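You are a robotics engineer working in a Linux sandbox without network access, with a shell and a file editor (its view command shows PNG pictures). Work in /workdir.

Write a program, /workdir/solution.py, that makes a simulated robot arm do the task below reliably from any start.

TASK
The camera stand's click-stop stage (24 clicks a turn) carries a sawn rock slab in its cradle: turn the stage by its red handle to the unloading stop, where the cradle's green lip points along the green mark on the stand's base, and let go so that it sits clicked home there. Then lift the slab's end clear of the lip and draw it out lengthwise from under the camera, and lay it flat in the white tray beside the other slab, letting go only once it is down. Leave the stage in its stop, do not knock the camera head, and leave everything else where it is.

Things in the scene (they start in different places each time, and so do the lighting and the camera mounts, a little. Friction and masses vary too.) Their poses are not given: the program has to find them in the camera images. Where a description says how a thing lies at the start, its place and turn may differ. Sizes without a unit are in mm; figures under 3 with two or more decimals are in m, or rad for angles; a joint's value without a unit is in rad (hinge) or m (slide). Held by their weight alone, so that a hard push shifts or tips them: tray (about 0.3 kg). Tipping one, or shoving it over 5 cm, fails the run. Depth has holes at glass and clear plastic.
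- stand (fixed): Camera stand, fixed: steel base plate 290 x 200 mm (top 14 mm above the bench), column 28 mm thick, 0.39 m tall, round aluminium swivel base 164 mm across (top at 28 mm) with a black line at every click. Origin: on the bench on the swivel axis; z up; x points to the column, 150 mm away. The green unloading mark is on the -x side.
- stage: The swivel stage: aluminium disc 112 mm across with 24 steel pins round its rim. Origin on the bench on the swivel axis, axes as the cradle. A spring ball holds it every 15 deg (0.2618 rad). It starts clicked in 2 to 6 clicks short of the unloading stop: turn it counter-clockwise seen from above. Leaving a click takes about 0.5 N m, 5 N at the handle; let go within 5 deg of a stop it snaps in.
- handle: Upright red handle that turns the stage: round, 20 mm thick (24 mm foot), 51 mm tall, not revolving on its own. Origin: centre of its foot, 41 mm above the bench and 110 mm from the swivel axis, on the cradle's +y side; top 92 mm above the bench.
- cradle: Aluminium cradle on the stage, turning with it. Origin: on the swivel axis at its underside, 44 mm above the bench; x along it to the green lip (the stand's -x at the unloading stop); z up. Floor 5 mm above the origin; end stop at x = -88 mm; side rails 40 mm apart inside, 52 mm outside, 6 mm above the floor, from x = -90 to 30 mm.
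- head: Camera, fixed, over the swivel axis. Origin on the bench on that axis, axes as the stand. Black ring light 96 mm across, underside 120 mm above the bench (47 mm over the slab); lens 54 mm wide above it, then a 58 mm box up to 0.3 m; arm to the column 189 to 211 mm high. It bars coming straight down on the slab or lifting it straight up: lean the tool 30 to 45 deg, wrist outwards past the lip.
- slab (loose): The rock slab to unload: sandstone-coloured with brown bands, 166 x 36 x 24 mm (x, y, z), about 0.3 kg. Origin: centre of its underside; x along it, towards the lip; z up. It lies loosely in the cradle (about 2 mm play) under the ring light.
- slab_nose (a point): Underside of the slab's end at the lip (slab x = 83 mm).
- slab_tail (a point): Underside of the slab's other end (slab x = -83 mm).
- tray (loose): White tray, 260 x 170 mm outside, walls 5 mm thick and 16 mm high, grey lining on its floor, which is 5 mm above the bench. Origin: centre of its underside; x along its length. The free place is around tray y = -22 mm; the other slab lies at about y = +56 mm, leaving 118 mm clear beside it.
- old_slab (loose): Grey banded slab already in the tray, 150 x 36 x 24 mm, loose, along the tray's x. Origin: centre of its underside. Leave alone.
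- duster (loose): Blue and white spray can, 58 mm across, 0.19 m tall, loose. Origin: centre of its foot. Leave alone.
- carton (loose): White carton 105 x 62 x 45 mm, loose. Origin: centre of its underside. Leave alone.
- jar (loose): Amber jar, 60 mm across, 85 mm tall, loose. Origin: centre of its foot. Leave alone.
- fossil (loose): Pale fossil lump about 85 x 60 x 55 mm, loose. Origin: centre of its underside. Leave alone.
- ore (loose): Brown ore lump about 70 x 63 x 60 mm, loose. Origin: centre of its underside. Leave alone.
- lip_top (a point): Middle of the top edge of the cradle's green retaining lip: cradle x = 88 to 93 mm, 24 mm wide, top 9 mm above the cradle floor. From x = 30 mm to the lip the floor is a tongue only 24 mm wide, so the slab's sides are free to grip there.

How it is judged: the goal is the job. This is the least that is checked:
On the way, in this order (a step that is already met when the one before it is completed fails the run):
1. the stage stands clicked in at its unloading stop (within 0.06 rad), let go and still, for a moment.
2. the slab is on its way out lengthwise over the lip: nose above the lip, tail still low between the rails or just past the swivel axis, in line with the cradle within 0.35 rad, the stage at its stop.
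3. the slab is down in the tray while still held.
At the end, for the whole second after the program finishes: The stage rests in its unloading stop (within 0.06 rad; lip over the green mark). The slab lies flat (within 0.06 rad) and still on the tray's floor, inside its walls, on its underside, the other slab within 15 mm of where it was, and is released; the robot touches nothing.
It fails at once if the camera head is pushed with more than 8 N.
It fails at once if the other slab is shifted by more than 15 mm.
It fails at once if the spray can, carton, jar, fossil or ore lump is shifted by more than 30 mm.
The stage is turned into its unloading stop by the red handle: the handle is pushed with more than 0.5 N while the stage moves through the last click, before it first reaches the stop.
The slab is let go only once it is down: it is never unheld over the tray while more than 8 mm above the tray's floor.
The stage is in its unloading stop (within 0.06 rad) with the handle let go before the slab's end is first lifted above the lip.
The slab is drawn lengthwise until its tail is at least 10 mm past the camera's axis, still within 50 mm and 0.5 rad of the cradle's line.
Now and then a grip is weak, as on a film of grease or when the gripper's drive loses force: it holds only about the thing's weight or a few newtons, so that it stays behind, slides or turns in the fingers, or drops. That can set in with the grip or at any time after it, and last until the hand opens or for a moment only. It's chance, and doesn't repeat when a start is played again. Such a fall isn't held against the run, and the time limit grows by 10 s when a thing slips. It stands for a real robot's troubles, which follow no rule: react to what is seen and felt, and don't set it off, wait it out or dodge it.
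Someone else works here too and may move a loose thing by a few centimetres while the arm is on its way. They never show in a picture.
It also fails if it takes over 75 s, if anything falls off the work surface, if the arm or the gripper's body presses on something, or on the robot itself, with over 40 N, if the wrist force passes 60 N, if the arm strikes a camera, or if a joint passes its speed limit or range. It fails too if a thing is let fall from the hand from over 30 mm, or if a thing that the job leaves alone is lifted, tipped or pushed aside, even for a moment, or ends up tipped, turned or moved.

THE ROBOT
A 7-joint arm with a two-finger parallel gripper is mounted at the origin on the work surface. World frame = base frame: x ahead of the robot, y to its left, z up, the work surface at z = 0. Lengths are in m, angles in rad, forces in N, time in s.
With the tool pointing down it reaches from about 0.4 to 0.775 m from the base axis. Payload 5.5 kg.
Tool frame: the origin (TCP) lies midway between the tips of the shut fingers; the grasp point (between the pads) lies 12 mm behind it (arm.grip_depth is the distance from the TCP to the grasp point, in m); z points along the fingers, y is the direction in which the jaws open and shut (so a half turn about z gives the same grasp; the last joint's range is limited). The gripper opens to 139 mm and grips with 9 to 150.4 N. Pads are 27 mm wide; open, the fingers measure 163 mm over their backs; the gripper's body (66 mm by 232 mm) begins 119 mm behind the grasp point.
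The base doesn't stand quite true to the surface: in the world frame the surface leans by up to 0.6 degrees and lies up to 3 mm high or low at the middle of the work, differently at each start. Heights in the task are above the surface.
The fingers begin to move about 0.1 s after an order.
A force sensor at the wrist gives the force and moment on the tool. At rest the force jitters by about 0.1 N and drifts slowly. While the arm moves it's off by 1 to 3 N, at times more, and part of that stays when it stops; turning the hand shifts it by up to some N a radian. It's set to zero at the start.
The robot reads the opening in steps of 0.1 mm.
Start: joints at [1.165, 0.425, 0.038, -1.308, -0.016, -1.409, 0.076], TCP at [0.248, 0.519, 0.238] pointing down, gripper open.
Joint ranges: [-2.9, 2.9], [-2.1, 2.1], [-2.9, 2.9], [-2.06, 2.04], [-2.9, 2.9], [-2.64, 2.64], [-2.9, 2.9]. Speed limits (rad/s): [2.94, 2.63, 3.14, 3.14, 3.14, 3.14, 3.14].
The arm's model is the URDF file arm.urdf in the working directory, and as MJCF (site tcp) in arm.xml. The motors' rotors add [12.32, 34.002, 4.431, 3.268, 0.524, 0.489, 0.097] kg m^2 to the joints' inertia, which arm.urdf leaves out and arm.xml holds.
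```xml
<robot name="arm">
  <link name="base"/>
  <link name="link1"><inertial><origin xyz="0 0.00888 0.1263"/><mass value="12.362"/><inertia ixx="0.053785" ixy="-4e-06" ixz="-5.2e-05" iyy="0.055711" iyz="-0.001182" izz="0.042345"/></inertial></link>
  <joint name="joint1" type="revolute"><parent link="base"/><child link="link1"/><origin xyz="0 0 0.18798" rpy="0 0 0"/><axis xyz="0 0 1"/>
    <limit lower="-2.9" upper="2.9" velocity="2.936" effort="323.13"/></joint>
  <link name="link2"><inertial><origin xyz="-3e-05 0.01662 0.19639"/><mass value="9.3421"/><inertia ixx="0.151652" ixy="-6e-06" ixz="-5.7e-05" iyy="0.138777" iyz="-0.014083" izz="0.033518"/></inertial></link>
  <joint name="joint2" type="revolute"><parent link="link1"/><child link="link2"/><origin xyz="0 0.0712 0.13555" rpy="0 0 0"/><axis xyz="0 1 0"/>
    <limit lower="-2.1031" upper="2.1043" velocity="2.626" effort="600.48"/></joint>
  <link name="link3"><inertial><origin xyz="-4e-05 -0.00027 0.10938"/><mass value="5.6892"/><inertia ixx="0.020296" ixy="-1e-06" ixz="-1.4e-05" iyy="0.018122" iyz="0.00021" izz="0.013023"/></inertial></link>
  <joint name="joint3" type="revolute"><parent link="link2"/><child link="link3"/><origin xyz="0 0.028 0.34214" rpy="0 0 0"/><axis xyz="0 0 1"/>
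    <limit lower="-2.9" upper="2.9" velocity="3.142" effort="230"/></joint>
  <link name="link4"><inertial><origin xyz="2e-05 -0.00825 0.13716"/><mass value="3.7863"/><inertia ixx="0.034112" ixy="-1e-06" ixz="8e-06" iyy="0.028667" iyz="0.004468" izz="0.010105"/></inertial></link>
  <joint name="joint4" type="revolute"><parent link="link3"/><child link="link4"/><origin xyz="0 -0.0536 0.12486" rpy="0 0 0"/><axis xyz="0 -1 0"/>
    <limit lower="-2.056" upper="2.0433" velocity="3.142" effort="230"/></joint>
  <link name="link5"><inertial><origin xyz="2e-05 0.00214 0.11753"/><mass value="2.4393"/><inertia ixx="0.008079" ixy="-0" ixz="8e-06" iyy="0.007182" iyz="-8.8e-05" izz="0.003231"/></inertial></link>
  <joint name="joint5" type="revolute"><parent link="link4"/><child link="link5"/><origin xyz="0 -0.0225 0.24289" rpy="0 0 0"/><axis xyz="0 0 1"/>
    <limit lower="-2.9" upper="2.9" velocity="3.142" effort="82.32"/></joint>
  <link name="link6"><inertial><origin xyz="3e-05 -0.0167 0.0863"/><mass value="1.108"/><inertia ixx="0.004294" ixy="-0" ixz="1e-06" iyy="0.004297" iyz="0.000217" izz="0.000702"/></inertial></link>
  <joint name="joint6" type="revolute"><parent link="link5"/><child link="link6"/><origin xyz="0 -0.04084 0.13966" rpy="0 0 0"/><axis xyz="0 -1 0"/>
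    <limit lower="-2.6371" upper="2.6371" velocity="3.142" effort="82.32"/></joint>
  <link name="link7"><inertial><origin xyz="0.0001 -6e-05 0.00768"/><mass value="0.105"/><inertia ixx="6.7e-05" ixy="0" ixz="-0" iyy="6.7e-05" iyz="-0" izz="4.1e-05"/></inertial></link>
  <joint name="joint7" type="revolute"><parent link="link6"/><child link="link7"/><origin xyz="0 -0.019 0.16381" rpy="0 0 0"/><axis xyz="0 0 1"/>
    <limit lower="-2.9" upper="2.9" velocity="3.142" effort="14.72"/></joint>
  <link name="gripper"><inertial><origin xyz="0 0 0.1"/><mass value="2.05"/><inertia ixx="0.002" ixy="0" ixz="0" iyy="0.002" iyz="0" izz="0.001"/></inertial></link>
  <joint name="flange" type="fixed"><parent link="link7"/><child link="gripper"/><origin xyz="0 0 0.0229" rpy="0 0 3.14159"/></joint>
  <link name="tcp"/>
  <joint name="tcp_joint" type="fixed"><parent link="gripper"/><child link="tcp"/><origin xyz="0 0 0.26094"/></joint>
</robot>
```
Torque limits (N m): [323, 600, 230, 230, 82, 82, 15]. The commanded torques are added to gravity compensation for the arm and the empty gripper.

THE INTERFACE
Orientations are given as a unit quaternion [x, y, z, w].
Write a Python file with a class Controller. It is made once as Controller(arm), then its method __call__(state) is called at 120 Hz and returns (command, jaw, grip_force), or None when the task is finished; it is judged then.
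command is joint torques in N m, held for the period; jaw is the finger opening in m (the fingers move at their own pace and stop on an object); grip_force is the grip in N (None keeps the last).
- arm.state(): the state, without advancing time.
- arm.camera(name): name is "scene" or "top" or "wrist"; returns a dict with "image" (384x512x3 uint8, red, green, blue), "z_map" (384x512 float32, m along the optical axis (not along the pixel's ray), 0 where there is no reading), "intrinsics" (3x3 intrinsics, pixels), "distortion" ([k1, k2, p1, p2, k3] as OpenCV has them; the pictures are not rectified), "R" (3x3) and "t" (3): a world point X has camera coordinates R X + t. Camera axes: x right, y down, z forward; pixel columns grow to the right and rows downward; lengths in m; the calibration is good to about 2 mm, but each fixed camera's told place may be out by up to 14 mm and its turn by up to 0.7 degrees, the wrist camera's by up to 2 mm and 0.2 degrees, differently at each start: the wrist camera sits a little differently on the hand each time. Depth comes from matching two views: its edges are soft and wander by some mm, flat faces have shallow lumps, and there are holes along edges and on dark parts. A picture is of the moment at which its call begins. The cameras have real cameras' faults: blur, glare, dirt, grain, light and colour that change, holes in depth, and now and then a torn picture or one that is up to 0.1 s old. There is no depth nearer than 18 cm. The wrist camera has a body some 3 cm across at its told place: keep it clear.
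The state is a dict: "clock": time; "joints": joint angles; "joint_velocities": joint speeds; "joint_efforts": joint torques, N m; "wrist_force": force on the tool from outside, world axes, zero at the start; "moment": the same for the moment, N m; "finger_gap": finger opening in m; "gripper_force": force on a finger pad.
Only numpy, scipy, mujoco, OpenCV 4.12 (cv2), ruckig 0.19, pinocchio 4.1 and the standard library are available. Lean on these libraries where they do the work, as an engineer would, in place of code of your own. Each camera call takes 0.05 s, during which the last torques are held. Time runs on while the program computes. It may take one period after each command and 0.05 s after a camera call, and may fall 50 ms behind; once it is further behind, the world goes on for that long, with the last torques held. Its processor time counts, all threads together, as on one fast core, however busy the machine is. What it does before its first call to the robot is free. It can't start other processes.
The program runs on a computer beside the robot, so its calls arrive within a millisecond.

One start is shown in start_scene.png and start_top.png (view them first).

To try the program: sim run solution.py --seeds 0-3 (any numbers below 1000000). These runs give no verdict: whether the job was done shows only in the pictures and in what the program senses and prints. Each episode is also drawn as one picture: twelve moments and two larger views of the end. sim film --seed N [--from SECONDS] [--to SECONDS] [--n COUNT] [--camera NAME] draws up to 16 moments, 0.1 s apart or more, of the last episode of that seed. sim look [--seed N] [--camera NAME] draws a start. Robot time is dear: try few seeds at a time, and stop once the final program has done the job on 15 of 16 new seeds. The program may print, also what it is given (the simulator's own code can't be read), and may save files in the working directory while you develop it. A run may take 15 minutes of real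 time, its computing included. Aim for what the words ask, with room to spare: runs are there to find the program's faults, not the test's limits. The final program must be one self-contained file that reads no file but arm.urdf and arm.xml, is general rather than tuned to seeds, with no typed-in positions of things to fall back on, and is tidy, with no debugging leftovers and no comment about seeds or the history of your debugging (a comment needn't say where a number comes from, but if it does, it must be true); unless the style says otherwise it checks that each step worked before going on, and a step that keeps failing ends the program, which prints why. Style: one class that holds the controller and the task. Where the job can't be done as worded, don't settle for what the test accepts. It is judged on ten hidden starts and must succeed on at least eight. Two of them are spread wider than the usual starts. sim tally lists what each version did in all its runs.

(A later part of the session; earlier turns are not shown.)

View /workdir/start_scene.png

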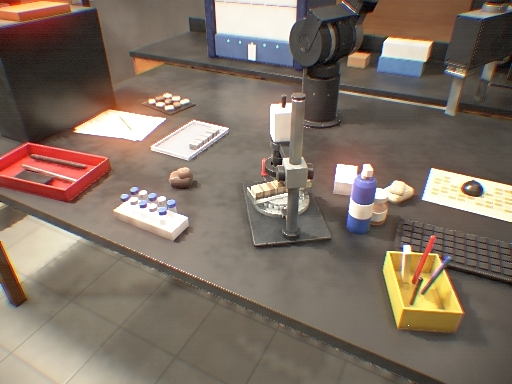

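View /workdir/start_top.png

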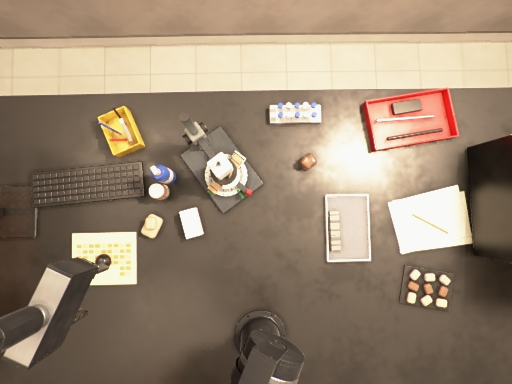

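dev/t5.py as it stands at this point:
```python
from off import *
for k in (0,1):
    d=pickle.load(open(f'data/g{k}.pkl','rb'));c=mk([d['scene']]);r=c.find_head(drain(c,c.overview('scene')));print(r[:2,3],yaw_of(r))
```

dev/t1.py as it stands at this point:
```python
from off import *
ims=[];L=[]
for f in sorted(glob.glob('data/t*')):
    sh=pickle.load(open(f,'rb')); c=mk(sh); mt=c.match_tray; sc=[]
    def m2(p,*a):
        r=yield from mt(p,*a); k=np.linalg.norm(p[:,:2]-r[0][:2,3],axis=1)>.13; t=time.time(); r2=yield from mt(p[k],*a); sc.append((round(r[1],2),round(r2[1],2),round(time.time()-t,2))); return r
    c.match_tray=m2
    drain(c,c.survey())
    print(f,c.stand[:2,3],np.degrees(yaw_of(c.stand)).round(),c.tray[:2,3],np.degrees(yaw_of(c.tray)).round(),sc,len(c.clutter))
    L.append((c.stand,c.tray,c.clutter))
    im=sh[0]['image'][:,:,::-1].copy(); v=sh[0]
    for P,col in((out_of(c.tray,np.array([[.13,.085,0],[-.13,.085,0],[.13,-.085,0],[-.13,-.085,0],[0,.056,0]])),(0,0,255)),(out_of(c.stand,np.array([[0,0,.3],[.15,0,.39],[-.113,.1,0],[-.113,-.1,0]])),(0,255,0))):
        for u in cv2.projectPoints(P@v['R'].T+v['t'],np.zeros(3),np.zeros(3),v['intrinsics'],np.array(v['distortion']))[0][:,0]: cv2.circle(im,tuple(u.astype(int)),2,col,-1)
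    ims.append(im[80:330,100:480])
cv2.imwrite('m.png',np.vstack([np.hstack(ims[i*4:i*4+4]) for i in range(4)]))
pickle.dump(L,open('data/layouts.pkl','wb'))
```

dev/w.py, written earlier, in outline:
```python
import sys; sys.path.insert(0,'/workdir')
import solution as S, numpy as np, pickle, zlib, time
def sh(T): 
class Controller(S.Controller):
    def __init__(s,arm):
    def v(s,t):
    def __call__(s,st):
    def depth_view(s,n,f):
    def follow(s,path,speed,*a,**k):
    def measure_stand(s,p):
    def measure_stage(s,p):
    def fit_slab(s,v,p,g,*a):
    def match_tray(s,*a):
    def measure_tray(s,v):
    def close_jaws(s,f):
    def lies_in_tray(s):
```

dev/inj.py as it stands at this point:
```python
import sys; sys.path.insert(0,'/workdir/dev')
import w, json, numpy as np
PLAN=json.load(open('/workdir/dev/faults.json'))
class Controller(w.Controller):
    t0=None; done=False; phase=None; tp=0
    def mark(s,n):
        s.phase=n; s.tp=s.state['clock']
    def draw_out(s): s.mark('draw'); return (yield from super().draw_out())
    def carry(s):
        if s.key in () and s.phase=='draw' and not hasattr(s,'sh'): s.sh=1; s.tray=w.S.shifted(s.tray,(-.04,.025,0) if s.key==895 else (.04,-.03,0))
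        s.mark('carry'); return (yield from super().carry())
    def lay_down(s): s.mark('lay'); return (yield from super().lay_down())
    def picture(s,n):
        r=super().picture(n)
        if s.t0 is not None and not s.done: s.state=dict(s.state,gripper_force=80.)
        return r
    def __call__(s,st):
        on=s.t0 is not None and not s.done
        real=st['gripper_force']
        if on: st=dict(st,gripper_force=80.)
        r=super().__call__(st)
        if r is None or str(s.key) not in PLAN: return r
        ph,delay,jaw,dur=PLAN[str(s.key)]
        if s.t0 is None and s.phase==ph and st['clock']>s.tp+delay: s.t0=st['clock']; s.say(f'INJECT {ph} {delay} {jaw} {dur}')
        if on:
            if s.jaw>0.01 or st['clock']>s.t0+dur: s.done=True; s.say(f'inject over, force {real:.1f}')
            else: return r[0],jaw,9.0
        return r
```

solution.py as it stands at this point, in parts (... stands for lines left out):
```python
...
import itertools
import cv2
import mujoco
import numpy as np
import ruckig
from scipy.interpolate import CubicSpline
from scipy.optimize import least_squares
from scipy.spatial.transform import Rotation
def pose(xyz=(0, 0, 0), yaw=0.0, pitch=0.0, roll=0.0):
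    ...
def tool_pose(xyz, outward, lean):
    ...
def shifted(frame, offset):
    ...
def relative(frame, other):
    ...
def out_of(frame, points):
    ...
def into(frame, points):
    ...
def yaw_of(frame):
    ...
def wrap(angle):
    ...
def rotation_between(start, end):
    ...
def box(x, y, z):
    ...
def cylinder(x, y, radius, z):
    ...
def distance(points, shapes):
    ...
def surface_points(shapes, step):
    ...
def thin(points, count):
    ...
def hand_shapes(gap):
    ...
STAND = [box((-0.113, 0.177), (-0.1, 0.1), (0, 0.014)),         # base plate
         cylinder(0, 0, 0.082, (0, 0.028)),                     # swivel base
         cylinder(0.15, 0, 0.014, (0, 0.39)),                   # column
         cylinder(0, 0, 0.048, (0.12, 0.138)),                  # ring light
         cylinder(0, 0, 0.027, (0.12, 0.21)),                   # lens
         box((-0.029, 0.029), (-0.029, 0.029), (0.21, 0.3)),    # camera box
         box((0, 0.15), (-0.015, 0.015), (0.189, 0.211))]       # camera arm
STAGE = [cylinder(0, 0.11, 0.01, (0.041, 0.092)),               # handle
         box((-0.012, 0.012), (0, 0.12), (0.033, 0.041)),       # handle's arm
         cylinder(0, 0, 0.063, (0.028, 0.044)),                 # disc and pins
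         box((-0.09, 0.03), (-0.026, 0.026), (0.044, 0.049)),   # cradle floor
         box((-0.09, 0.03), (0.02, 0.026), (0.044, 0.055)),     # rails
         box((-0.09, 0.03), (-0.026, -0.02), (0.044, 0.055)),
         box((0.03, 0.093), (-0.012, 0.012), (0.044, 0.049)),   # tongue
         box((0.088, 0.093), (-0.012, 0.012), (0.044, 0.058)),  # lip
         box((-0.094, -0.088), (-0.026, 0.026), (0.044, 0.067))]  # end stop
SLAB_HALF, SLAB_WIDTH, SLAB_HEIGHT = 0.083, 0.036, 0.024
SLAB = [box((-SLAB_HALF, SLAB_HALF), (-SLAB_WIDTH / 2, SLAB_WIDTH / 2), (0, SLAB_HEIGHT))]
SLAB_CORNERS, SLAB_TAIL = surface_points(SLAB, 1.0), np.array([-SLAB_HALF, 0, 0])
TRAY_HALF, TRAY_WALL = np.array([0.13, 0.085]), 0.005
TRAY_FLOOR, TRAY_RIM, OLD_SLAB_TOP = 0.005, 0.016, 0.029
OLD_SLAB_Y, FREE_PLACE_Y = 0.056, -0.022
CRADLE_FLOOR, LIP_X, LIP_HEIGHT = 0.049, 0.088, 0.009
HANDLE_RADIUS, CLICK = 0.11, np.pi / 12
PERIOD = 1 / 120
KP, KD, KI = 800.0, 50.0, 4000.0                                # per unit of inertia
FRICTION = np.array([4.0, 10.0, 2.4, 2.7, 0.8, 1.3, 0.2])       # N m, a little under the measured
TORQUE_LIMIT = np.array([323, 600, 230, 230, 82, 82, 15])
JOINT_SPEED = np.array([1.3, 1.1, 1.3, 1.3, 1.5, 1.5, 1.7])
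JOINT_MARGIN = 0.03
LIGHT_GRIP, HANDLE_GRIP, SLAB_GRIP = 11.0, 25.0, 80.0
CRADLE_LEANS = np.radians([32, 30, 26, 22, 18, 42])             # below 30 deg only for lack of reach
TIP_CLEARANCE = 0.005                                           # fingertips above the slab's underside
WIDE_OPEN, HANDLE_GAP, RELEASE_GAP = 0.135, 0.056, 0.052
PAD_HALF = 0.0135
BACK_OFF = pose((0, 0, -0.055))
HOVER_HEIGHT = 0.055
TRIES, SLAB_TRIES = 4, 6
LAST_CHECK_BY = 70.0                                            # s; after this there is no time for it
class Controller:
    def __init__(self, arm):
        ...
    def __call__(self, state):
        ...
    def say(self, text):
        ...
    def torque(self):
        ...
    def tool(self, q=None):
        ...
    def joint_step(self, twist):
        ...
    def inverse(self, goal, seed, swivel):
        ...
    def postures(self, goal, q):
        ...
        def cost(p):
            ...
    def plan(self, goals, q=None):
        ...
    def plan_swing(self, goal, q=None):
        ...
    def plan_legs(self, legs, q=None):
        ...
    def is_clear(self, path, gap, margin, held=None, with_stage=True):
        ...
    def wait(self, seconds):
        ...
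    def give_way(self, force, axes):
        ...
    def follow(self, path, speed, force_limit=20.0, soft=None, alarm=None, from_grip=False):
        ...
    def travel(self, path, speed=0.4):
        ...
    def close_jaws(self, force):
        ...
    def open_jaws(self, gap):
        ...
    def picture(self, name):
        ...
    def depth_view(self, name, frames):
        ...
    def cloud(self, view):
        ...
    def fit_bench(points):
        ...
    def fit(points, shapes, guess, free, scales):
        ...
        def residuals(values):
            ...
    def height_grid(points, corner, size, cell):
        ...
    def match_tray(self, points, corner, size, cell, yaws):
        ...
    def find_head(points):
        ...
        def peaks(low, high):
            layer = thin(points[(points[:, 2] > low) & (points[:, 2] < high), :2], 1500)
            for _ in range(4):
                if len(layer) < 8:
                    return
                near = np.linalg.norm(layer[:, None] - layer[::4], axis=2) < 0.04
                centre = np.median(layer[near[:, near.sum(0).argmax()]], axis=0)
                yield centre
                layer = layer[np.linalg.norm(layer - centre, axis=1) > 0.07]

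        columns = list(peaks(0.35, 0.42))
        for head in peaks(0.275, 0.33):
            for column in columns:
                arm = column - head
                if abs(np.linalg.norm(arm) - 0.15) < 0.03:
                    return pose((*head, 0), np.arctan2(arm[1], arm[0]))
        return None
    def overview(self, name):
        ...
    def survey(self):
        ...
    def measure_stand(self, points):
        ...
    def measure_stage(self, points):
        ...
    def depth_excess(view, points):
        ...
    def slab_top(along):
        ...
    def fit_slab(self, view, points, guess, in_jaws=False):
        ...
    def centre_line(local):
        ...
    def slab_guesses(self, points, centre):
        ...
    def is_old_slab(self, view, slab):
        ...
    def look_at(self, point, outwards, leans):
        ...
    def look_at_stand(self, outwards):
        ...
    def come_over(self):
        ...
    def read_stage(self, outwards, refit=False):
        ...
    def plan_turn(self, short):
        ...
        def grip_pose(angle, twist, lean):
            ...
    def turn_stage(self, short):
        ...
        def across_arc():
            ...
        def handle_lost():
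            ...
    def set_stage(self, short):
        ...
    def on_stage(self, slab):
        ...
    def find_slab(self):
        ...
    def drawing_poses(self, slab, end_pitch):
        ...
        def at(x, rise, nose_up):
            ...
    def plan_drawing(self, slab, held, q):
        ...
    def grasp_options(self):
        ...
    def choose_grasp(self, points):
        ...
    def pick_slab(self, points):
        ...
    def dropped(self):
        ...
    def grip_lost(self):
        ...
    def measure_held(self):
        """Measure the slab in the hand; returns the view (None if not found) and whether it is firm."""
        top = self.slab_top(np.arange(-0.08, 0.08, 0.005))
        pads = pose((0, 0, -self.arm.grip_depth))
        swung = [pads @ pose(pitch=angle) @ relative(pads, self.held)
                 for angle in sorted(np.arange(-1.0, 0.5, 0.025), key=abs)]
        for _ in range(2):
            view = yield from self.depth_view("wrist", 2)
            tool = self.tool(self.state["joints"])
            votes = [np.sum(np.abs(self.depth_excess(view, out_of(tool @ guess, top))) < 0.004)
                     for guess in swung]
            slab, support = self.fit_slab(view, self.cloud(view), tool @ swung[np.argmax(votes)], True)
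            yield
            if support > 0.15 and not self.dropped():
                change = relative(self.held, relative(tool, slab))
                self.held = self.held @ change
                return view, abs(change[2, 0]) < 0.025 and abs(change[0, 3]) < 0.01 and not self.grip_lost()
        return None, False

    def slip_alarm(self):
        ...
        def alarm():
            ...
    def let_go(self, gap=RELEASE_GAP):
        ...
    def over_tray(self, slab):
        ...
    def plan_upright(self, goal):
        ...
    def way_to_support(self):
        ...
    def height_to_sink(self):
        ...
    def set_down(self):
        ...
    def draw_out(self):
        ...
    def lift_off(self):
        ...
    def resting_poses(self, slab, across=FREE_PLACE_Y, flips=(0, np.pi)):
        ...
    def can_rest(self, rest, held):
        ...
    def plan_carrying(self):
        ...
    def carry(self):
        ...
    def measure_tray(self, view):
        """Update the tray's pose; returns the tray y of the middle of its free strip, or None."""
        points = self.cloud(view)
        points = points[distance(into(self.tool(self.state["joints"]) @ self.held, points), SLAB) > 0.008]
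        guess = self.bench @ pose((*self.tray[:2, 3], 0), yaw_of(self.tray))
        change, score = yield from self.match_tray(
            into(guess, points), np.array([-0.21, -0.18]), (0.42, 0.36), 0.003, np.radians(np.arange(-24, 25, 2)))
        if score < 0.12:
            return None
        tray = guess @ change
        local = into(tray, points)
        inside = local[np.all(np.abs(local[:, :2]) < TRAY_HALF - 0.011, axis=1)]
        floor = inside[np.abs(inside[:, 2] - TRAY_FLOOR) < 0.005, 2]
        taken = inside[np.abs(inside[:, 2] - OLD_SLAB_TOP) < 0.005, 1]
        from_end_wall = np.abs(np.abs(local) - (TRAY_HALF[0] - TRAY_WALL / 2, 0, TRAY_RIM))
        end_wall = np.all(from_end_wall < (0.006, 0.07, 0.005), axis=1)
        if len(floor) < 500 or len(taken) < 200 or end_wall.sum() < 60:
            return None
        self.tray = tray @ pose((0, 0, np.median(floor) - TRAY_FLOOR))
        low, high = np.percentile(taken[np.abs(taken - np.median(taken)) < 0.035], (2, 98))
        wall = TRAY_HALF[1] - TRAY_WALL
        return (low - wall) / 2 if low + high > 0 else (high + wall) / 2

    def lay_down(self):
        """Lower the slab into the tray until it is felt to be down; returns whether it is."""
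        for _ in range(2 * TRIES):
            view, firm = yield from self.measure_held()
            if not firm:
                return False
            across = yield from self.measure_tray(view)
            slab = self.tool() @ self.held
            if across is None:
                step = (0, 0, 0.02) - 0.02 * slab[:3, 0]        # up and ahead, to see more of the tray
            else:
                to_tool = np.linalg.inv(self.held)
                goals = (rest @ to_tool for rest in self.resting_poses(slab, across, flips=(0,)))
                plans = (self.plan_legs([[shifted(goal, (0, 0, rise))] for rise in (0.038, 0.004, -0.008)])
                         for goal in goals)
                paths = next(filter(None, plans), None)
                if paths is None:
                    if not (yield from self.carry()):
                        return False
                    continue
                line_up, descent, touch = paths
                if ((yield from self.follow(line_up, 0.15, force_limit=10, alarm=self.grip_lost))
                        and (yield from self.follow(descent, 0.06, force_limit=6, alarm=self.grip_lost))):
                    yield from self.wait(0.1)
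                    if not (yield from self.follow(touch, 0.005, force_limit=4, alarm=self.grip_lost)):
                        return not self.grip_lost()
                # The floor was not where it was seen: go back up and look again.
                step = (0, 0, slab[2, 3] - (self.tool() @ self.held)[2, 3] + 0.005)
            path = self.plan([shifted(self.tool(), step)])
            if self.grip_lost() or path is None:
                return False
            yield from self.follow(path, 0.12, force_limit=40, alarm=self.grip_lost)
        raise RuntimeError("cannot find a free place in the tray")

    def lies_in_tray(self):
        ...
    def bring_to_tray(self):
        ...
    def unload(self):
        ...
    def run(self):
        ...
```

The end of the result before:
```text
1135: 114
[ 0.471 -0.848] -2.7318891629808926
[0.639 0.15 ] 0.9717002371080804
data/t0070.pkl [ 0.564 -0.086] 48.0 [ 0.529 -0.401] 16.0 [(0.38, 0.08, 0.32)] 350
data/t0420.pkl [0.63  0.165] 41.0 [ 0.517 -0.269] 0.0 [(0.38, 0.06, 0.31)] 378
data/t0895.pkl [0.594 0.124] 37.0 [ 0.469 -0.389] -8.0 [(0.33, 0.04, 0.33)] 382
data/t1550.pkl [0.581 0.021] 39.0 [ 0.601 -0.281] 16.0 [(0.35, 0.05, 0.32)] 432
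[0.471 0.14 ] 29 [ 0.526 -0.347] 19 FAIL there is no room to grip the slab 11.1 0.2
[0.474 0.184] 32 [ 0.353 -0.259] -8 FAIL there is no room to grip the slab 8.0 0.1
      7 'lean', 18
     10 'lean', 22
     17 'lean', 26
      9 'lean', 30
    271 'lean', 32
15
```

```bash
cd /workdir; python - <<'E'
s=open('solution.py').read()
def rep(a,b):
    global s
    assert s.count(a)==1,a
    s=s.replace(a,b)
rep('''                if abs(np.linalg.norm(arm) - 0.15) < 0.03:
                    return pose((*head, 0), np.arctan2(arm[1], arm[0]))
''','''                stand = pose((*head, 0), np.arctan2(arm[1], arm[0]))
                tall = into(stand, points[points[:, 2] > 0.24])
                tall = tall[np.hypot(tall[:, 0] - 0.075, tall[:, 1]) < 0.15]
                if abs(np.linalg.norm(arm) - 0.15) < 0.03 and np.mean(distance(tall, STAND) < 0.025) > 0.85:
                    return stand
''')
rep("            for _ in range(4):\n                if len(layer)","            for _ in range(6):\n                if len(layer)")
rep('''                plans = (self.plan_legs([[shifted(goal, (0, 0, rise))] for rise in (0.038, 0.004, -0.008)])
                         for goal in goals)
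''','''                rises = (0.038, 0.004, -0.008)
                plans = (self.plan_legs([[shifted(goal, (0, 0, rise))] for rise in rises]) for goal in goals)
''')
open('solution.py','w').write(s)
E
awk 'length>110{print FNR": "$0}' solution.py; python dev/t5.py; python dev/t1.py | cut -c1-60 | paste - -
cat > dev/lean.py <<'E'
import sys; sys.path.insert(0,'/workdir/dev')
import w, numpy as np
w.S.CRADLE_LEANS=np.radians([18,22])
Controller=w.Controller
E
cat > dev/flip.py <<'E'
import sys; sys.path.insert(0,'/workdir/dev')
import w, numpy as np
class Controller(w.Controller):
    def resting_poses(s,slab,across=-.022,flips=(np.pi,)): return super().resting_poses(slab,across,flips)
E
sim run dev/lean.py --seeds 11 > o1.log & sim run dev/flip.py --seeds 6 > o2.log; wait; grep -hv "slab sup" o1.log o2.log
```

```text
1138:             into(guess, points), np.array([-0.21, -0.18]), (0.42, 0.36), 0.003, np.radians(np.arange(-24, 25, 2)))
[0.555 0.035] 0.7079093020854363
[0.639 0.15 ] 0.9717002371080804
data/t0070.pkl [ 0.564 -0.086] 48.0 [ 0.529 -0.401] 16.0 [(0	data/t0420.pkl [0.63  0.165] 41.0 [ 0.517 -0.269] 0.0 [(0.38
data/t0895.pkl [0.594 0.124] 37.0 [ 0.469 -0.389] -8.0 [(0.3	data/t1550.pkl [0.581 0.021] 39.0 [ 0.601 -0.281] 16.0 [(0.3
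data/t2409.pkl [ 0.586 -0.098] 45.0 [ 0.535 -0.467] 0.0 [(0.	data/t2682.pkl [0.547 0.024] 37.0 [ 0.427 -0.473] 0.0 [(0.28
data/t2908.pkl [0.518 0.082] 44.0 [ 0.367 -0.305] 8.0 [(0.37	data/t3226.pkl [0.599 0.09 ] 44.0 [ 0.391 -0.239] 8.0 [(0.39
data/t3560.pkl [ 0.564 -0.052] 51.0 [ 0.523 -0.401] 8.0 [(0.	data/t6112.pkl [0.5   0.122] 51.0 [ 0.529 -0.329] -8.0 [(0.3
data/t6540.pkl [0.533 0.103] 36.0 [ 0.499 -0.485] -8.0 [(0.4	data/t6860.pkl [0.602 0.156] 56.0 [ 0.571 -0.269] 0.0 [(0.39
data/t7250.pkl [0.568 0.1  ] 39.0 [ 0.547 -0.317] 0.0 [(0.41	data/t8199.pkl [0.602 0.061] 37.0 [ 0.499 -0.251] 8.0 [(0.32
data/t8589.pkl [0.558 0.079] 42.0 [ 0.457 -0.275] -8.0 [(0.4	data/t9737.pkl [0.569 0.201] 40.0 [ 0.601 -0.335] 0.0 [(0.43
seed 11: ran (31.73 s, 0.36 s of it while the program computed)
  peaks (forces smoothed over 0.04 s; joint_speed as a share of its limit): {'wrist_N': 11.48, 'joint_speed': 0.54}
  printed:
      0.7 s  tray 0.30 [ 529. -329.    0.] ypr [-0.14  0.    0.  ]
      4.7 s  stand True [516.  124.4  -6. ] ypr [ 0.869 -0.001 -0.006] from [498.8 122.    0. ] ypr [0.883 0.    0.   ]
      4.8 s  stage 1.97
      4.8 s  turning the stage by 2.0 clicks
      6.6 s  follow v=0.12 ok=True dF=1.9 err=0.0009 gap=0.0560 gf=0
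      7.3 s  closed moved [ 0.  -0.6  0. ]
      8.4 s  follow v=0.08 ok=True dF=10.8 err=0.0021 gap=0.0186 gf=25
      9.8 s  follow v=0.17 ok=True dF=2.1 err=0.0014 gap=0.0560 gf=0
     11.2 s  stage -0.02
     11.2 s  the stage is in its unloading stop
     14.5 s  follow v=0.09 ok=True dF=1.6 err=0.0011 gap=0.0600 gf=0
     15.2 s  closed moved [ 0.  0. -0.]
     15.5 s  gripped the slab
     16.4 s  follow v=0.04 ok=True dF=3.9 err=0.0014 gap=0.0356 gf=80
     17.6 s  follow v=0.1 ok=True dF=1.8 err=0.0008 gap=0.0356 gf=80
     19.2 s  follow v=0.1 ok=True dF=2.2 err=0.0019 gap=0.0356 gf=80
     22.1 s  follow v=0.17 ok=True dF=3.2 err=0.0012 gap=0.0356 gf=80
     22.6 s  tray 0.40 [-1.5 -1.5  0. ] ypr [0.07 0.   0.  ]
     22.6 s  across -0.020278654763219592 [ 544.4 -327.8   -3.9] ypr [-0.07  -0.005 -0.003]
     23.3 s  follow v=0.15 ok=True dF=1.9 err=0.0013 gap=0.0356 gf=80
     24.3 s  follow v=0.06 ok=True dF=1.2 err=0.0008 gap=0.0356 gf=80
     25.6 s  follow v=0.005 ok=False dF=17.0 err=0.0009 gap=0.0356 gf=80
     25.6 s  release at [  0.  -20.3   4.6] ypr [-3.142  0.     0.   ]
     26.8 s  follow v=0.17 ok=True dF=2.7 err=0.0018 gap=0.0520 gf=0
     28.3 s  in tray [  0.1 -21.1   4.5] ypr [ 3.129 -0.002 -0.001]
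     28.3 s  the slab lies in the tray
     30.4 s  stage -0.02
     30.4 s  the stage is in its unloading stop
     30.4 s  saved r6112
seed 11 drawn, picture: /workdir/pics/film_41_11.png
1 run
seed 6: ran (43.62 s, 0.37 s of it while the program computed)
  peaks (forces smoothed over 0.04 s; joint_speed as a share of its limit): {'wrist_N': 8.39, 'joint_speed': 0.55}
  printed:
      0.7 s  tray 0.47 [ 367. -305.    0.] ypr [0.14 0.   0.  ]
      4.7 s  stand True [519.8  88.4   3.6] ypr [0.756 0.005 0.007] from [515.9  82.4   0. ] ypr [0.76 0.   0.  ]
      4.8 s  stage 5.02
      4.8 s  turning the stage by 5.0 clicks
      6.7 s  follow v=0.12 ok=True dF=2.6 err=0.0015 gap=0.0560 gf=0
      7.3 s  closed moved [-0.   0.8  0. ]
      9.6 s  follow v=0.08 ok=True dF=11.7 err=0.0039 gap=0.0188 gf=25
     11.0 s  follow v=0.17 ok=True dF=2.6 err=0.0017 gap=0.0560 gf=0
     12.4 s  stage -0.04
     12.4 s  the stage is in its unloading stop
     15.5 s  follow v=0.09 ok=True dF=1.9 err=0.0015 gap=0.0600 gf=0
     16.2 s  closed moved [-0.  0. -0.]
     16.5 s  gripped the slab
     17.4 s  follow v=0.04 ok=True dF=4.0 err=0.0015 gap=0.0355 gf=80
     18.6 s  follow v=0.1 ok=True dF=2.1 err=0.0009 gap=0.0355 gf=80
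     18.8 s  the slab slipped, or its way is barred: putting it down to grip it afresh
     19.8 s  follow v=0.035 ok=False dF=7.4 err=0.0015 gap=0.0355 gf=80
     20.0 s  release at [144.3 322.6  51.4] ypr [-2.525 -0.162 -0.   ]
     21.2 s  follow v=0.17 ok=True dF=2.2 err=0.0011 gap=0.0520 gf=0
     22.5 s  in tray [145.9 323.6  56.2] ypr [-2.526 -0.086  0.005]
     25.0 s  follow v=0.09 ok=True dF=1.8 err=0.0011 gap=0.0600 gf=0
     25.8 s  closed moved [-0. -0.  0.]
     26.0 s  gripped the slab
     26.8 s  follow v=0.04 ok=True dF=6.5 err=0.0019 gap=0.0355 gf=80
     28.1 s  follow v=0.1 ok=True dF=2.1 err=0.0011 gap=0.0355 gf=80
     29.3 s  follow v=0.17 ok=True dF=2.9 err=0.0015 gap=0.0355 gf=80
     32.1 s  follow v=0.17 ok=True dF=4.9 err=0.0017 gap=0.0355 gf=80
     33.0 s  follow v=0.17 ok=True dF=3.6 err=0.0009 gap=0.0355 gf=80
     33.6 s  tray 0.30 [1.5 1.5 0. ] ypr [0. 0. 0.]
     33.6 s  across -0.02073876313974114 [ 372.2 -297.3    4.3] ypr [0.14  0.008 0.003]
     34.2 s  follow v=0.15 ok=True dF=1.6 err=0.0011 gap=0.0355 gf=80
     35.3 s  follow v=0.06 ok=True dF=1.8 err=0.0016 gap=0.0355 gf=80
     36.6 s  follow v=0.005 ok=False dF=10.5 err=0.0009 gap=0.0355 gf=80
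     36.6 s  release at [ -0.1 -20.7   4.4] ypr [-0.  0. -0.]
     37.8 s  follow v=0.17 ok=True dF=1.9 err=0.0008 gap=0.0520 gf=0
     40.1 s  in tray [ -0.1 -20.    4.6] ypr [ 0.003 -0.002  0.006]
     40.1 s  the slab lies in the tray
     42.3 s  stage -0.03
     42.3 s  the stage is in its unloading stop
     42.3 s  saved r2908
seed 6 drawn, picture: /workdir/pics/film_40_6.png
1 run
```

```bash
cd /workdir; sed -n '/15.5 s/,/22.5 s/p' o2.log; python - <<'E'
s=open('solution.py').read()
a='''        change, score = yield from self.match_tray(
            into(guess, points), np.array([-0.21, -0.18]), (0.42, 0.36), 0.003, np.radians(np.arange(-24, 25, 2)))
'''
assert a in s
s=s.replace(a,'''        size, yaws = np.array([0.42, 0.36]), np.radians(np.arange(-24, 25, 2))
        change, score = yield from self.match_tray(into(guess, points), -size / 2, size, 0.003, yaws)
''')
open('solution.py','w').write(s)
E
```

View /workdir/pics/film_40_6.png

```text
     15.5 s  follow v=0.09 ok=True dF=1.9 err=0.0015 gap=0.0600 gf=0
     16.2 s  closed moved [-0.  0. -0.]
     16.5 s  slab sup=0.32 rel guess [ 0.  -0.  -0.2] ypr [ 0.     0.001 -0.   ]
     16.5 s  gripped the slab
     17.4 s  follow v=0.04 ok=True dF=4.0 err=0.0015 gap=0.0355 gf=80
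     18.6 s  follow v=0.1 ok=True dF=2.1 err=0.0009 gap=0.0355 gf=80
     18.8 s  slab sup=0.71 rel guess [ 2.  0. -1.] ypr [ 0.    -0.007  0.   ]
     18.8 s  the slab slipped, or its way is barred: putting it down to grip it afresh
     19.1 s  slab sup=0.71 rel guess [-0.  0. -0.] ypr [-0. -0.  0.]
     19.8 s  follow v=0.035 ok=False dF=7.4 err=0.0015 gap=0.0355 gf=80
     20.0 s  release at [144.3 322.6  51.4] ypr [-2.525 -0.162 -0.   ]
     21.2 s  follow v=0.17 ok=True dF=2.2 err=0.0011 gap=0.0520 gf=0
     22.5 s  slab sup=0.81 rel guess [-1.1  0.   4.9] ypr [-0.     0.076  0.005]
```

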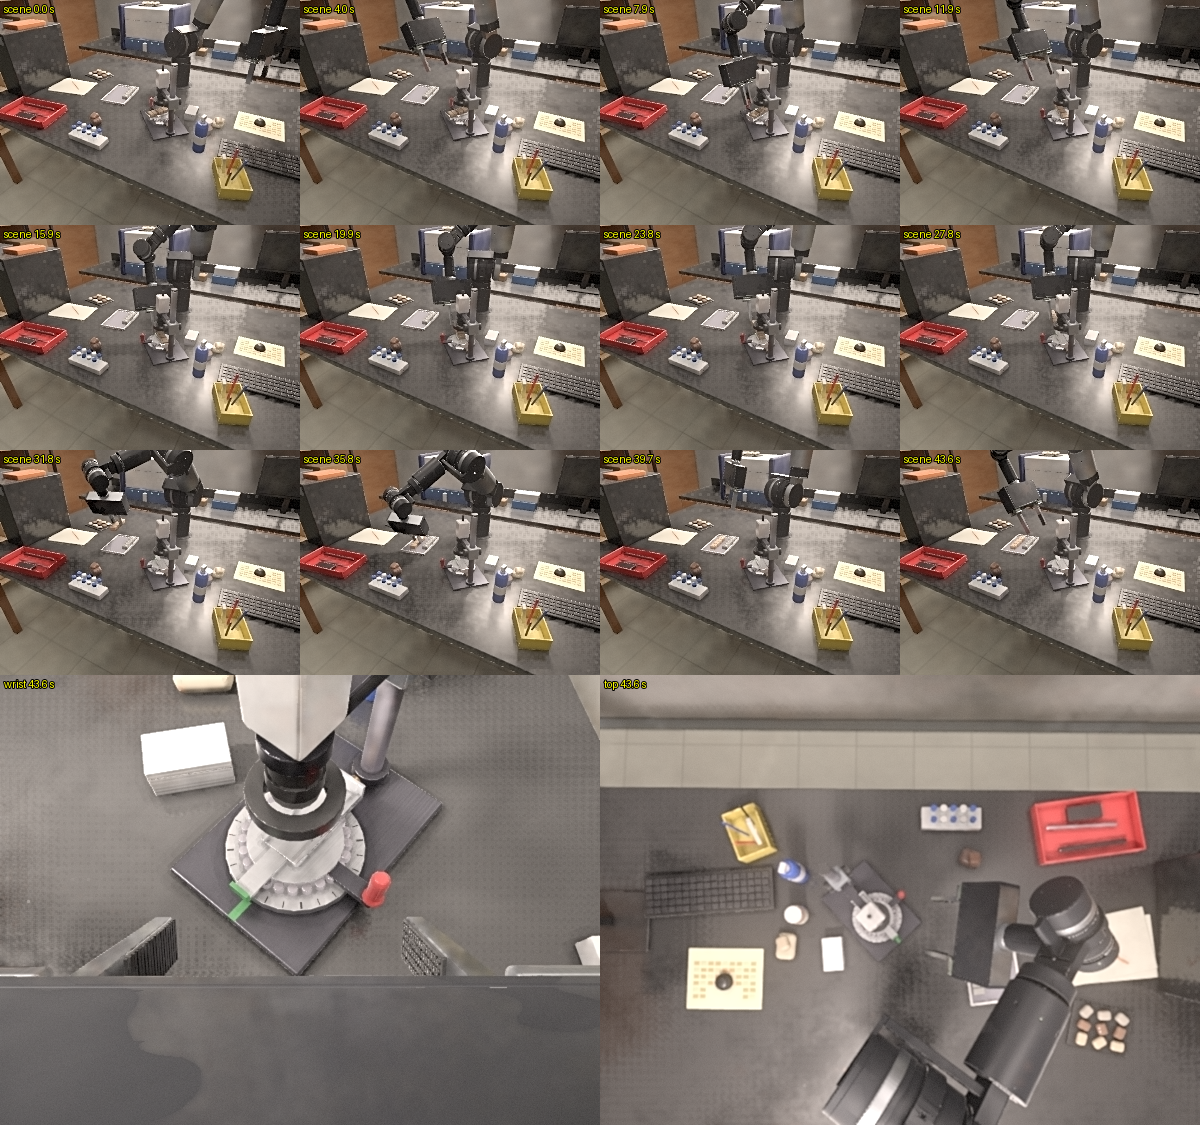

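```bash
cd /workdir; sed -i 's/abs(change\[2, 0\]) < 0.025/abs(change[2, 0]) < 0.018/' solution.py; awk 'length>110{print FNR}' solution.py; sim run solution.py --seeds 200-207 | tee f1.log | grep -v printed
```

```text
seed 200: ran (33.42 s, 0.38 s of it while the program computed)
  peaks (forces smoothed over 0.04 s; joint_speed as a share of its limit): {'wrist_N': 13.86, 'joint_speed': 0.54}
      4.9 s  turning the stage by 5.0 clicks
     12.6 s  the stage is in its unloading stop
     16.6 s  gripped the slab
     30.1 s  the slab lies in the tray
     32.1 s  the stage is in its unloading stop
seed 201: ran (32.48 s, 0.42 s of it while the program computed)
  peaks (forces smoothed over 0.04 s; joint_speed as a share of its limit): {'wrist_N': 8.54, 'joint_speed': 0.54}
      5.0 s  turning the stage by 4.0 clicks
     12.4 s  the stage is in its unloading stop
     16.3 s  gripped the slab
     29.0 s  the slab lies in the tray
     31.2 s  the stage is in its unloading stop
seed 202: ran (31.65 s, 0.49 s of it while the program computed)
  peaks (forces smoothed over 0.04 s; joint_speed as a share of its limit): {'wrist_N': 8.13, 'joint_speed': 0.54}
      4.9 s  turning the stage by 2.0 clicks
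     11.4 s  the stage is in its unloading stop
     15.2 s  gripped the slab
     28.2 s  the slab lies in the tray
     30.4 s  the stage is in its unloading stop
seed 203: ran (32.09 s, 0.52 s of it while the program computed)
  peaks (forces smoothed over 0.04 s; joint_speed as a share of its limit): {'wrist_N': 9.41, 'joint_speed': 0.54}
      4.9 s  turning the stage by 4.0 clicks
     12.1 s  the stage is in its unloading stop
     16.0 s  gripped the slab
     28.6 s  the slab lies in the tray
     30.8 s  the stage is in its unloading stop
seed 204: ran (34.03 s, 0.45 s of it while the program computed)
  peaks (forces smoothed over 0.04 s; joint_speed as a share of its limit): {'wrist_N': 14.1, 'joint_speed': 0.54}
      4.8 s  turning the stage by 5.0 clicks
     12.7 s  the stage is in its unloading stop
     16.6 s  gripped the slab
     30.7 s  the slab lies in the tray
     32.7 s  the stage is in its unloading stop
seed 205: ran (33.87 s, 0.47 s of it while the program computed)
  peaks (forces smoothed over 0.04 s; joint_speed as a share of its limit): {'wrist_N': 9.36, 'joint_speed': 0.54}
      5.0 s  turning the stage by 6.0 clicks
     13.0 s  the stage is in its unloading stop
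     17.0 s  gripped the slab
     30.4 s  the slab lies in the tray
     32.6 s  the stage is in its unloading stop
seed 206: ran (31.69 s, 0.42 s of it while the program computed)
  peaks (forces smoothed over 0.04 s; joint_speed as a share of its limit): {'wrist_N': 8.82, 'joint_speed': 0.54}
      4.8 s  turning the stage by 2.0 clicks
     11.4 s  the stage is in its unloading stop
     15.3 s  gripped the slab
     28.3 s  the slab lies in the tray
     30.4 s  the stage is in its unloading stop
seed 207: ran (41.69 s, 0.78 s of it while the program computed)
  peaks (forces smoothed over 0.04 s; joint_speed as a share of its limit): {'wrist_N': 13.33, 'joint_speed': 0.54}
      4.9 s  turning the stage by 5.0 clicks
     12.5 s  the stage is in its unloading stop
     16.7 s  gripped the slab
     19.0 s  the slab slipped, or its way is barred: putting it down to grip it afresh
     26.2 s  gripped the slab
     38.3 s  the slab lies in the tray
     40.4 s  the stage is in its unloading stop
seed 200 drawn, picture: /workdir/pics/film_49_200.png
seed 201 drawn, picture: /workdir/pics/film_49_201.png
seed 202 drawn, picture: /workdir/pics/film_49_202.png
seed 203 drawn, picture: /workdir/pics/film_49_203.png
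seed 204 drawn, picture: /workdir/pics/film_49_204.png
seed 205 drawn, picture: /workdir/pics/film_49_205.png
seed 206 drawn, picture: /workdir/pics/film_49_206.png
seed 207 drawn, picture: /workdir/pics/film_49_207.png
8 run
```

```bash
cd /workdir; sim run solution.py --seeds 208-215 | tee f2.log | grep -v -e printed -e drawn
cat > dev/mont.py <<'E'
import re,subprocess,cv2,numpy as np,sys
txt=open(sys.argv[1]).read();rows=[]
for s,body in re.findall(r'seed (\d+): (.*?)(?=\nseed )',txt,re.S):
    t=float(re.search(r'([\d.]+) s  the slab lies',body).group(1))
    def film(t,cam):
        o=subprocess.run(f'sim film --seed {s} --from {t-.1:.2f} --to {t:.2f} --n 1 --camera {cam}'.split(),capture_output=True,text=True).stdout
        im=cv2.imread(o.split()[-1]);h=im.shape[0];return cv2.resize(im[:,:h*4//3],(360,270))
    f=cv2.imread(re.search(rf'seed {s} drawn, picture: (\S+)',txt).group(1))
    a=cv2.resize(f[675:,:600],(360,270))[:200];b=film(t,'wrist')[:200];cv2.putText(b,s,(300,190),0,.7,(0,255,255),2)
    rows.append(np.hstack([b,a]))
cv2.imwrite(sys.argv[2],np.vstack([np.hstack(rows[i:i+2]) for i in range(0,len(rows),2)]))
E
python dev/mont.py f1.log m1.png; python dev/mont.py f2.log m2.png
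```

View /workdir/m1.png

View /workdir/m2.png

```text
seed 208: ran (32.86 s, 0.54 s of it while the program computed)
  peaks (forces smoothed over 0.04 s; joint_speed as a share of its limit): {'wrist_N': 8.56, 'joint_speed': 0.54}
      4.8 s  turning the stage by 1.9 clicks
     11.2 s  the stage is in its unloading stop
     15.8 s  gripped the slab
     29.5 s  the slab lies in the tray
     31.6 s  the stage is in its unloading stop
seed 209: ran (32.92 s, 0.52 s of it while the program computed)
  peaks (forces smoothed over 0.04 s; joint_speed as a share of its limit): {'wrist_N': 8.8, 'joint_speed': 0.54}
      5.0 s  turning the stage by 3.0 clicks
     11.8 s  the stage is in its unloading stop
     16.1 s  gripped the slab
     29.5 s  the slab lies in the tray
     31.6 s  the stage is in its unloading stop
seed 210: ran (32.16 s, 0.47 s of it while the program computed)
  peaks (forces smoothed over 0.04 s; joint_speed as a share of its limit): {'wrist_N': 8.88, 'joint_speed': 0.54}
      5.1 s  turning the stage by 4.0 clicks
     12.1 s  the stage is in its unloading stop
     16.0 s  gripped the slab
     28.6 s  the slab lies in the tray
     30.9 s  the stage is in its unloading stop
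seed 211: ran (33.01 s, 0.53 s of it while the program computed)
  peaks (forces smoothed over 0.04 s; joint_speed as a share of its limit): {'wrist_N': 9.36, 'joint_speed': 0.54}
      5.0 s  turning the stage by 4.0 clicks
     12.3 s  the stage is in its unloading stop
     16.4 s  gripped the slab
     29.5 s  the slab lies in the tray
     31.7 s  the stage is in its unloading stop
seed 212: ran (32.66 s, 0.41 s of it while the program computed)
  peaks (forces smoothed over 0.04 s; joint_speed as a share of its limit): {'wrist_N': 8.76, 'joint_speed': 0.54}
      4.8 s  turning the stage by 3.0 clicks
     11.6 s  the stage is in its unloading stop
     15.6 s  gripped the slab
     29.2 s  the slab lies in the tray
     31.4 s  the stage is in its unloading stop
seed 213: ran (39.78 s, 0.57 s of it while the program computed)
  peaks (forces smoothed over 0.04 s; joint_speed as a share of its limit): {'wrist_N': 12.31, 'joint_speed': 0.54}
      4.8 s  turning the stage by 6.0 clicks
     13.1 s  the stage is in its unloading stop
     18.1 s  did not get a grip on the slab
     22.8 s  gripped the slab
     36.5 s  the slab lies in the tray
     38.5 s  the stage is in its unloading stop
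seed 214: ran (32.85 s, 0.31 s of it while the program computed)
  peaks (forces smoothed over 0.04 s; joint_speed as a share of its limit): {'wrist_N': 9.65, 'joint_speed': 0.54}
      5.0 s  turning the stage by 6.0 clicks
     13.1 s  the stage is in its unloading stop
     16.9 s  gripped the slab
     29.2 s  the slab lies in the tray
     31.6 s  the stage is in its unloading stop
seed 215: ran (32.79 s, 0.37 s of it while the program computed)
  peaks (forces smoothed over 0.04 s; joint_speed as a share of its limit): {'wrist_N': 8.54, 'joint_speed': 0.54}
      4.8 s  turning the stage by 4.0 clicks
     11.9 s  the stage is in its unloading stop
     16.0 s  gripped the slab
     29.2 s  the slab lies in the tray
     31.5 s  the stage is in its unloading stop
8 run
```

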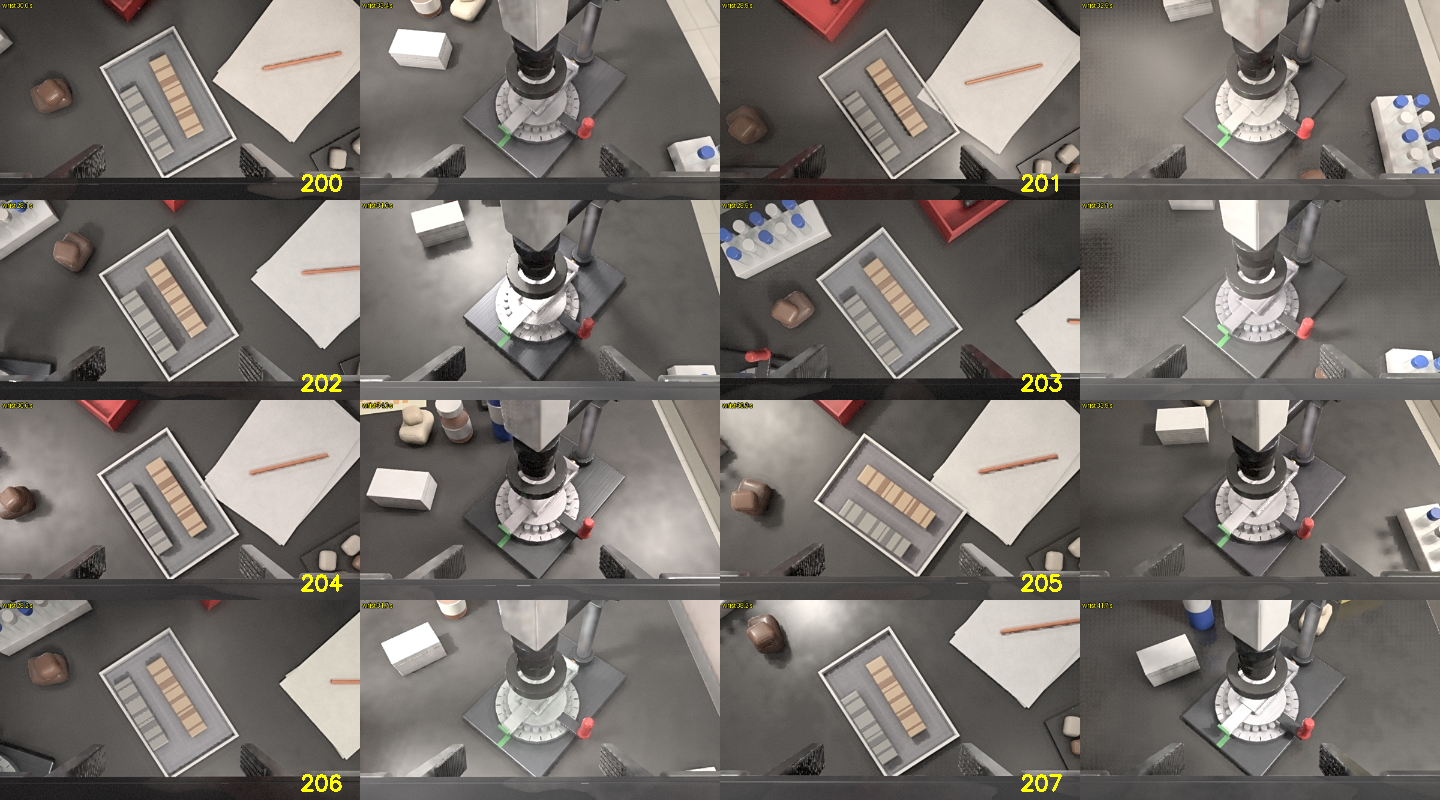

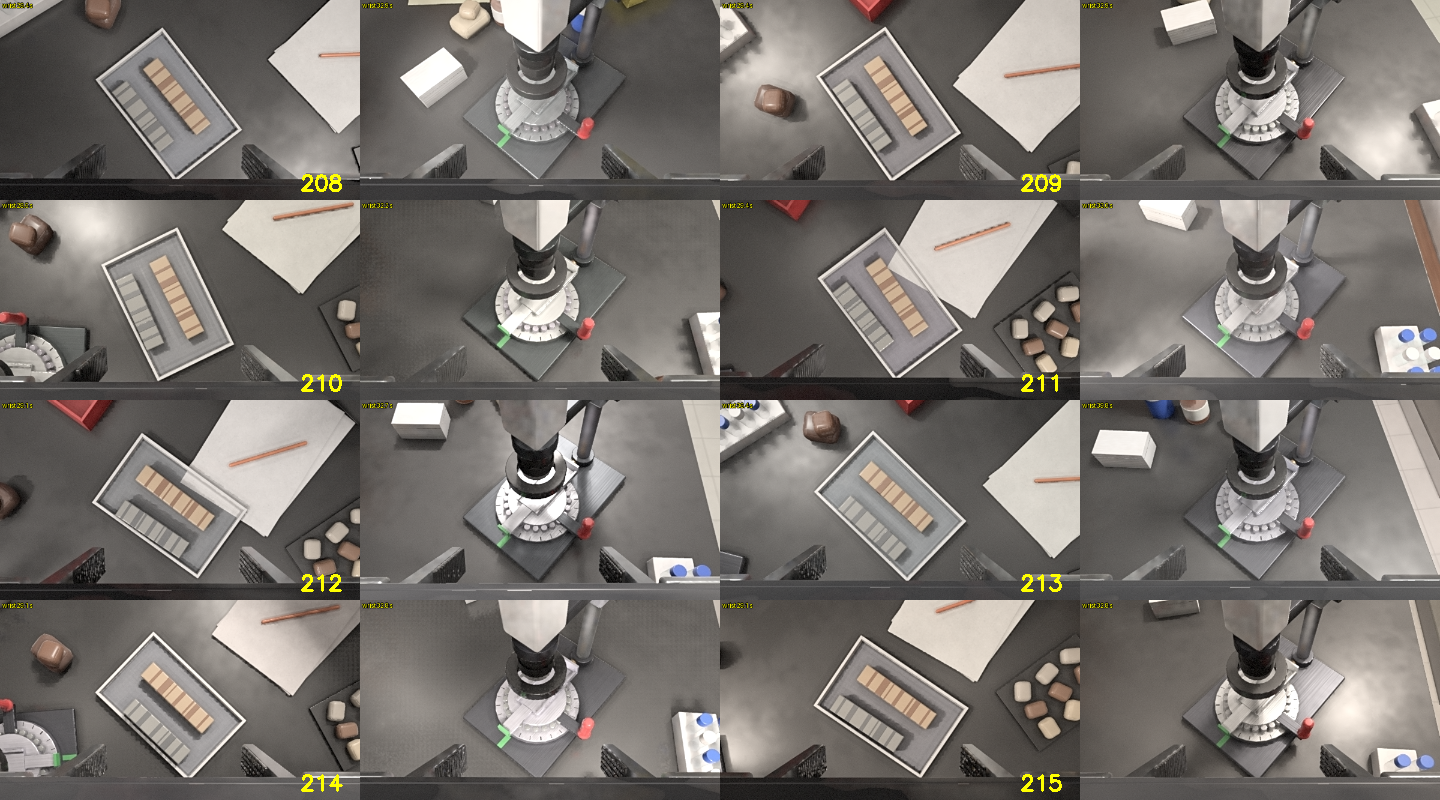

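```bash
cd /workdir; sim tally | tail -30; grep -n -i -E "seed [0-9]|debug|pickle|open\(" solution.py; rm -rf data *.log m.png m1.png m2.png __pycache__ dev/__pycache__; ls
```

```text
version 1, dev/grab.py: 2 runs, on seeds 1-2; peak wrist force 0 N, highest fall 0 mm, largest shift of a thing to be left alone 0 mm
version 2, dev/base.py: 3 runs, on seeds 2-4; peak wrist force 3 N, highest fall 0 mm, largest shift of a thing to be left alone 0 mm
version 3, dev/grab.py: 16 runs, on seeds 0-15; peak wrist force 0 N, highest fall 0 mm, largest shift of a thing to be left alone 0 mm
version 4, dev/w.py: 1 runs, on seeds 0; peak wrist force 30 N, highest fall 0 mm, largest shift of a thing to be left alone 0 mm
version 5, dev/w.py: 7 runs, on seeds 1-3,100-103; peak wrist force 17 N, highest fall 0 mm, largest shift of a thing to be left alone 0 mm
version 6, dev/inj.py: 3 runs, on seeds 1-3; peak wrist force 22 N, highest fall 16 mm, largest shift of a thing to be left alone 12 mm
version 7, dev/inj.py: 4 runs, on seeds 0,4-5,7; peak wrist force 29 N, highest fall 8 mm, largest shift of a thing to be left alone 127 mm
version 8, dev/inj.py: 3 runs, on seeds 5,8,10; peak wrist force 19 N, highest fall 0 mm, largest shift of a thing to be left alone 1 mm
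version 9, dev/lean.py: 1 runs, on seeds 11; peak wrist force 12 N, highest fall 0 mm, largest shift of a thing to be left alone 0 mm
version 10, dev/flip.py: 1 runs, on seeds 6; peak wrist force 8 N, highest fall 0 mm, largest shift of a thing to be left alone 0 mm
version 11, solution.py as it stands: 16 runs, on seeds 200-215; peak wrist force 14 N, highest fall 0 mm, largest shift of a thing to be left alone 0 mm
arm.urdf
arm.xml
dev
pics
solution.py
start_scene.png
start_top.png
```

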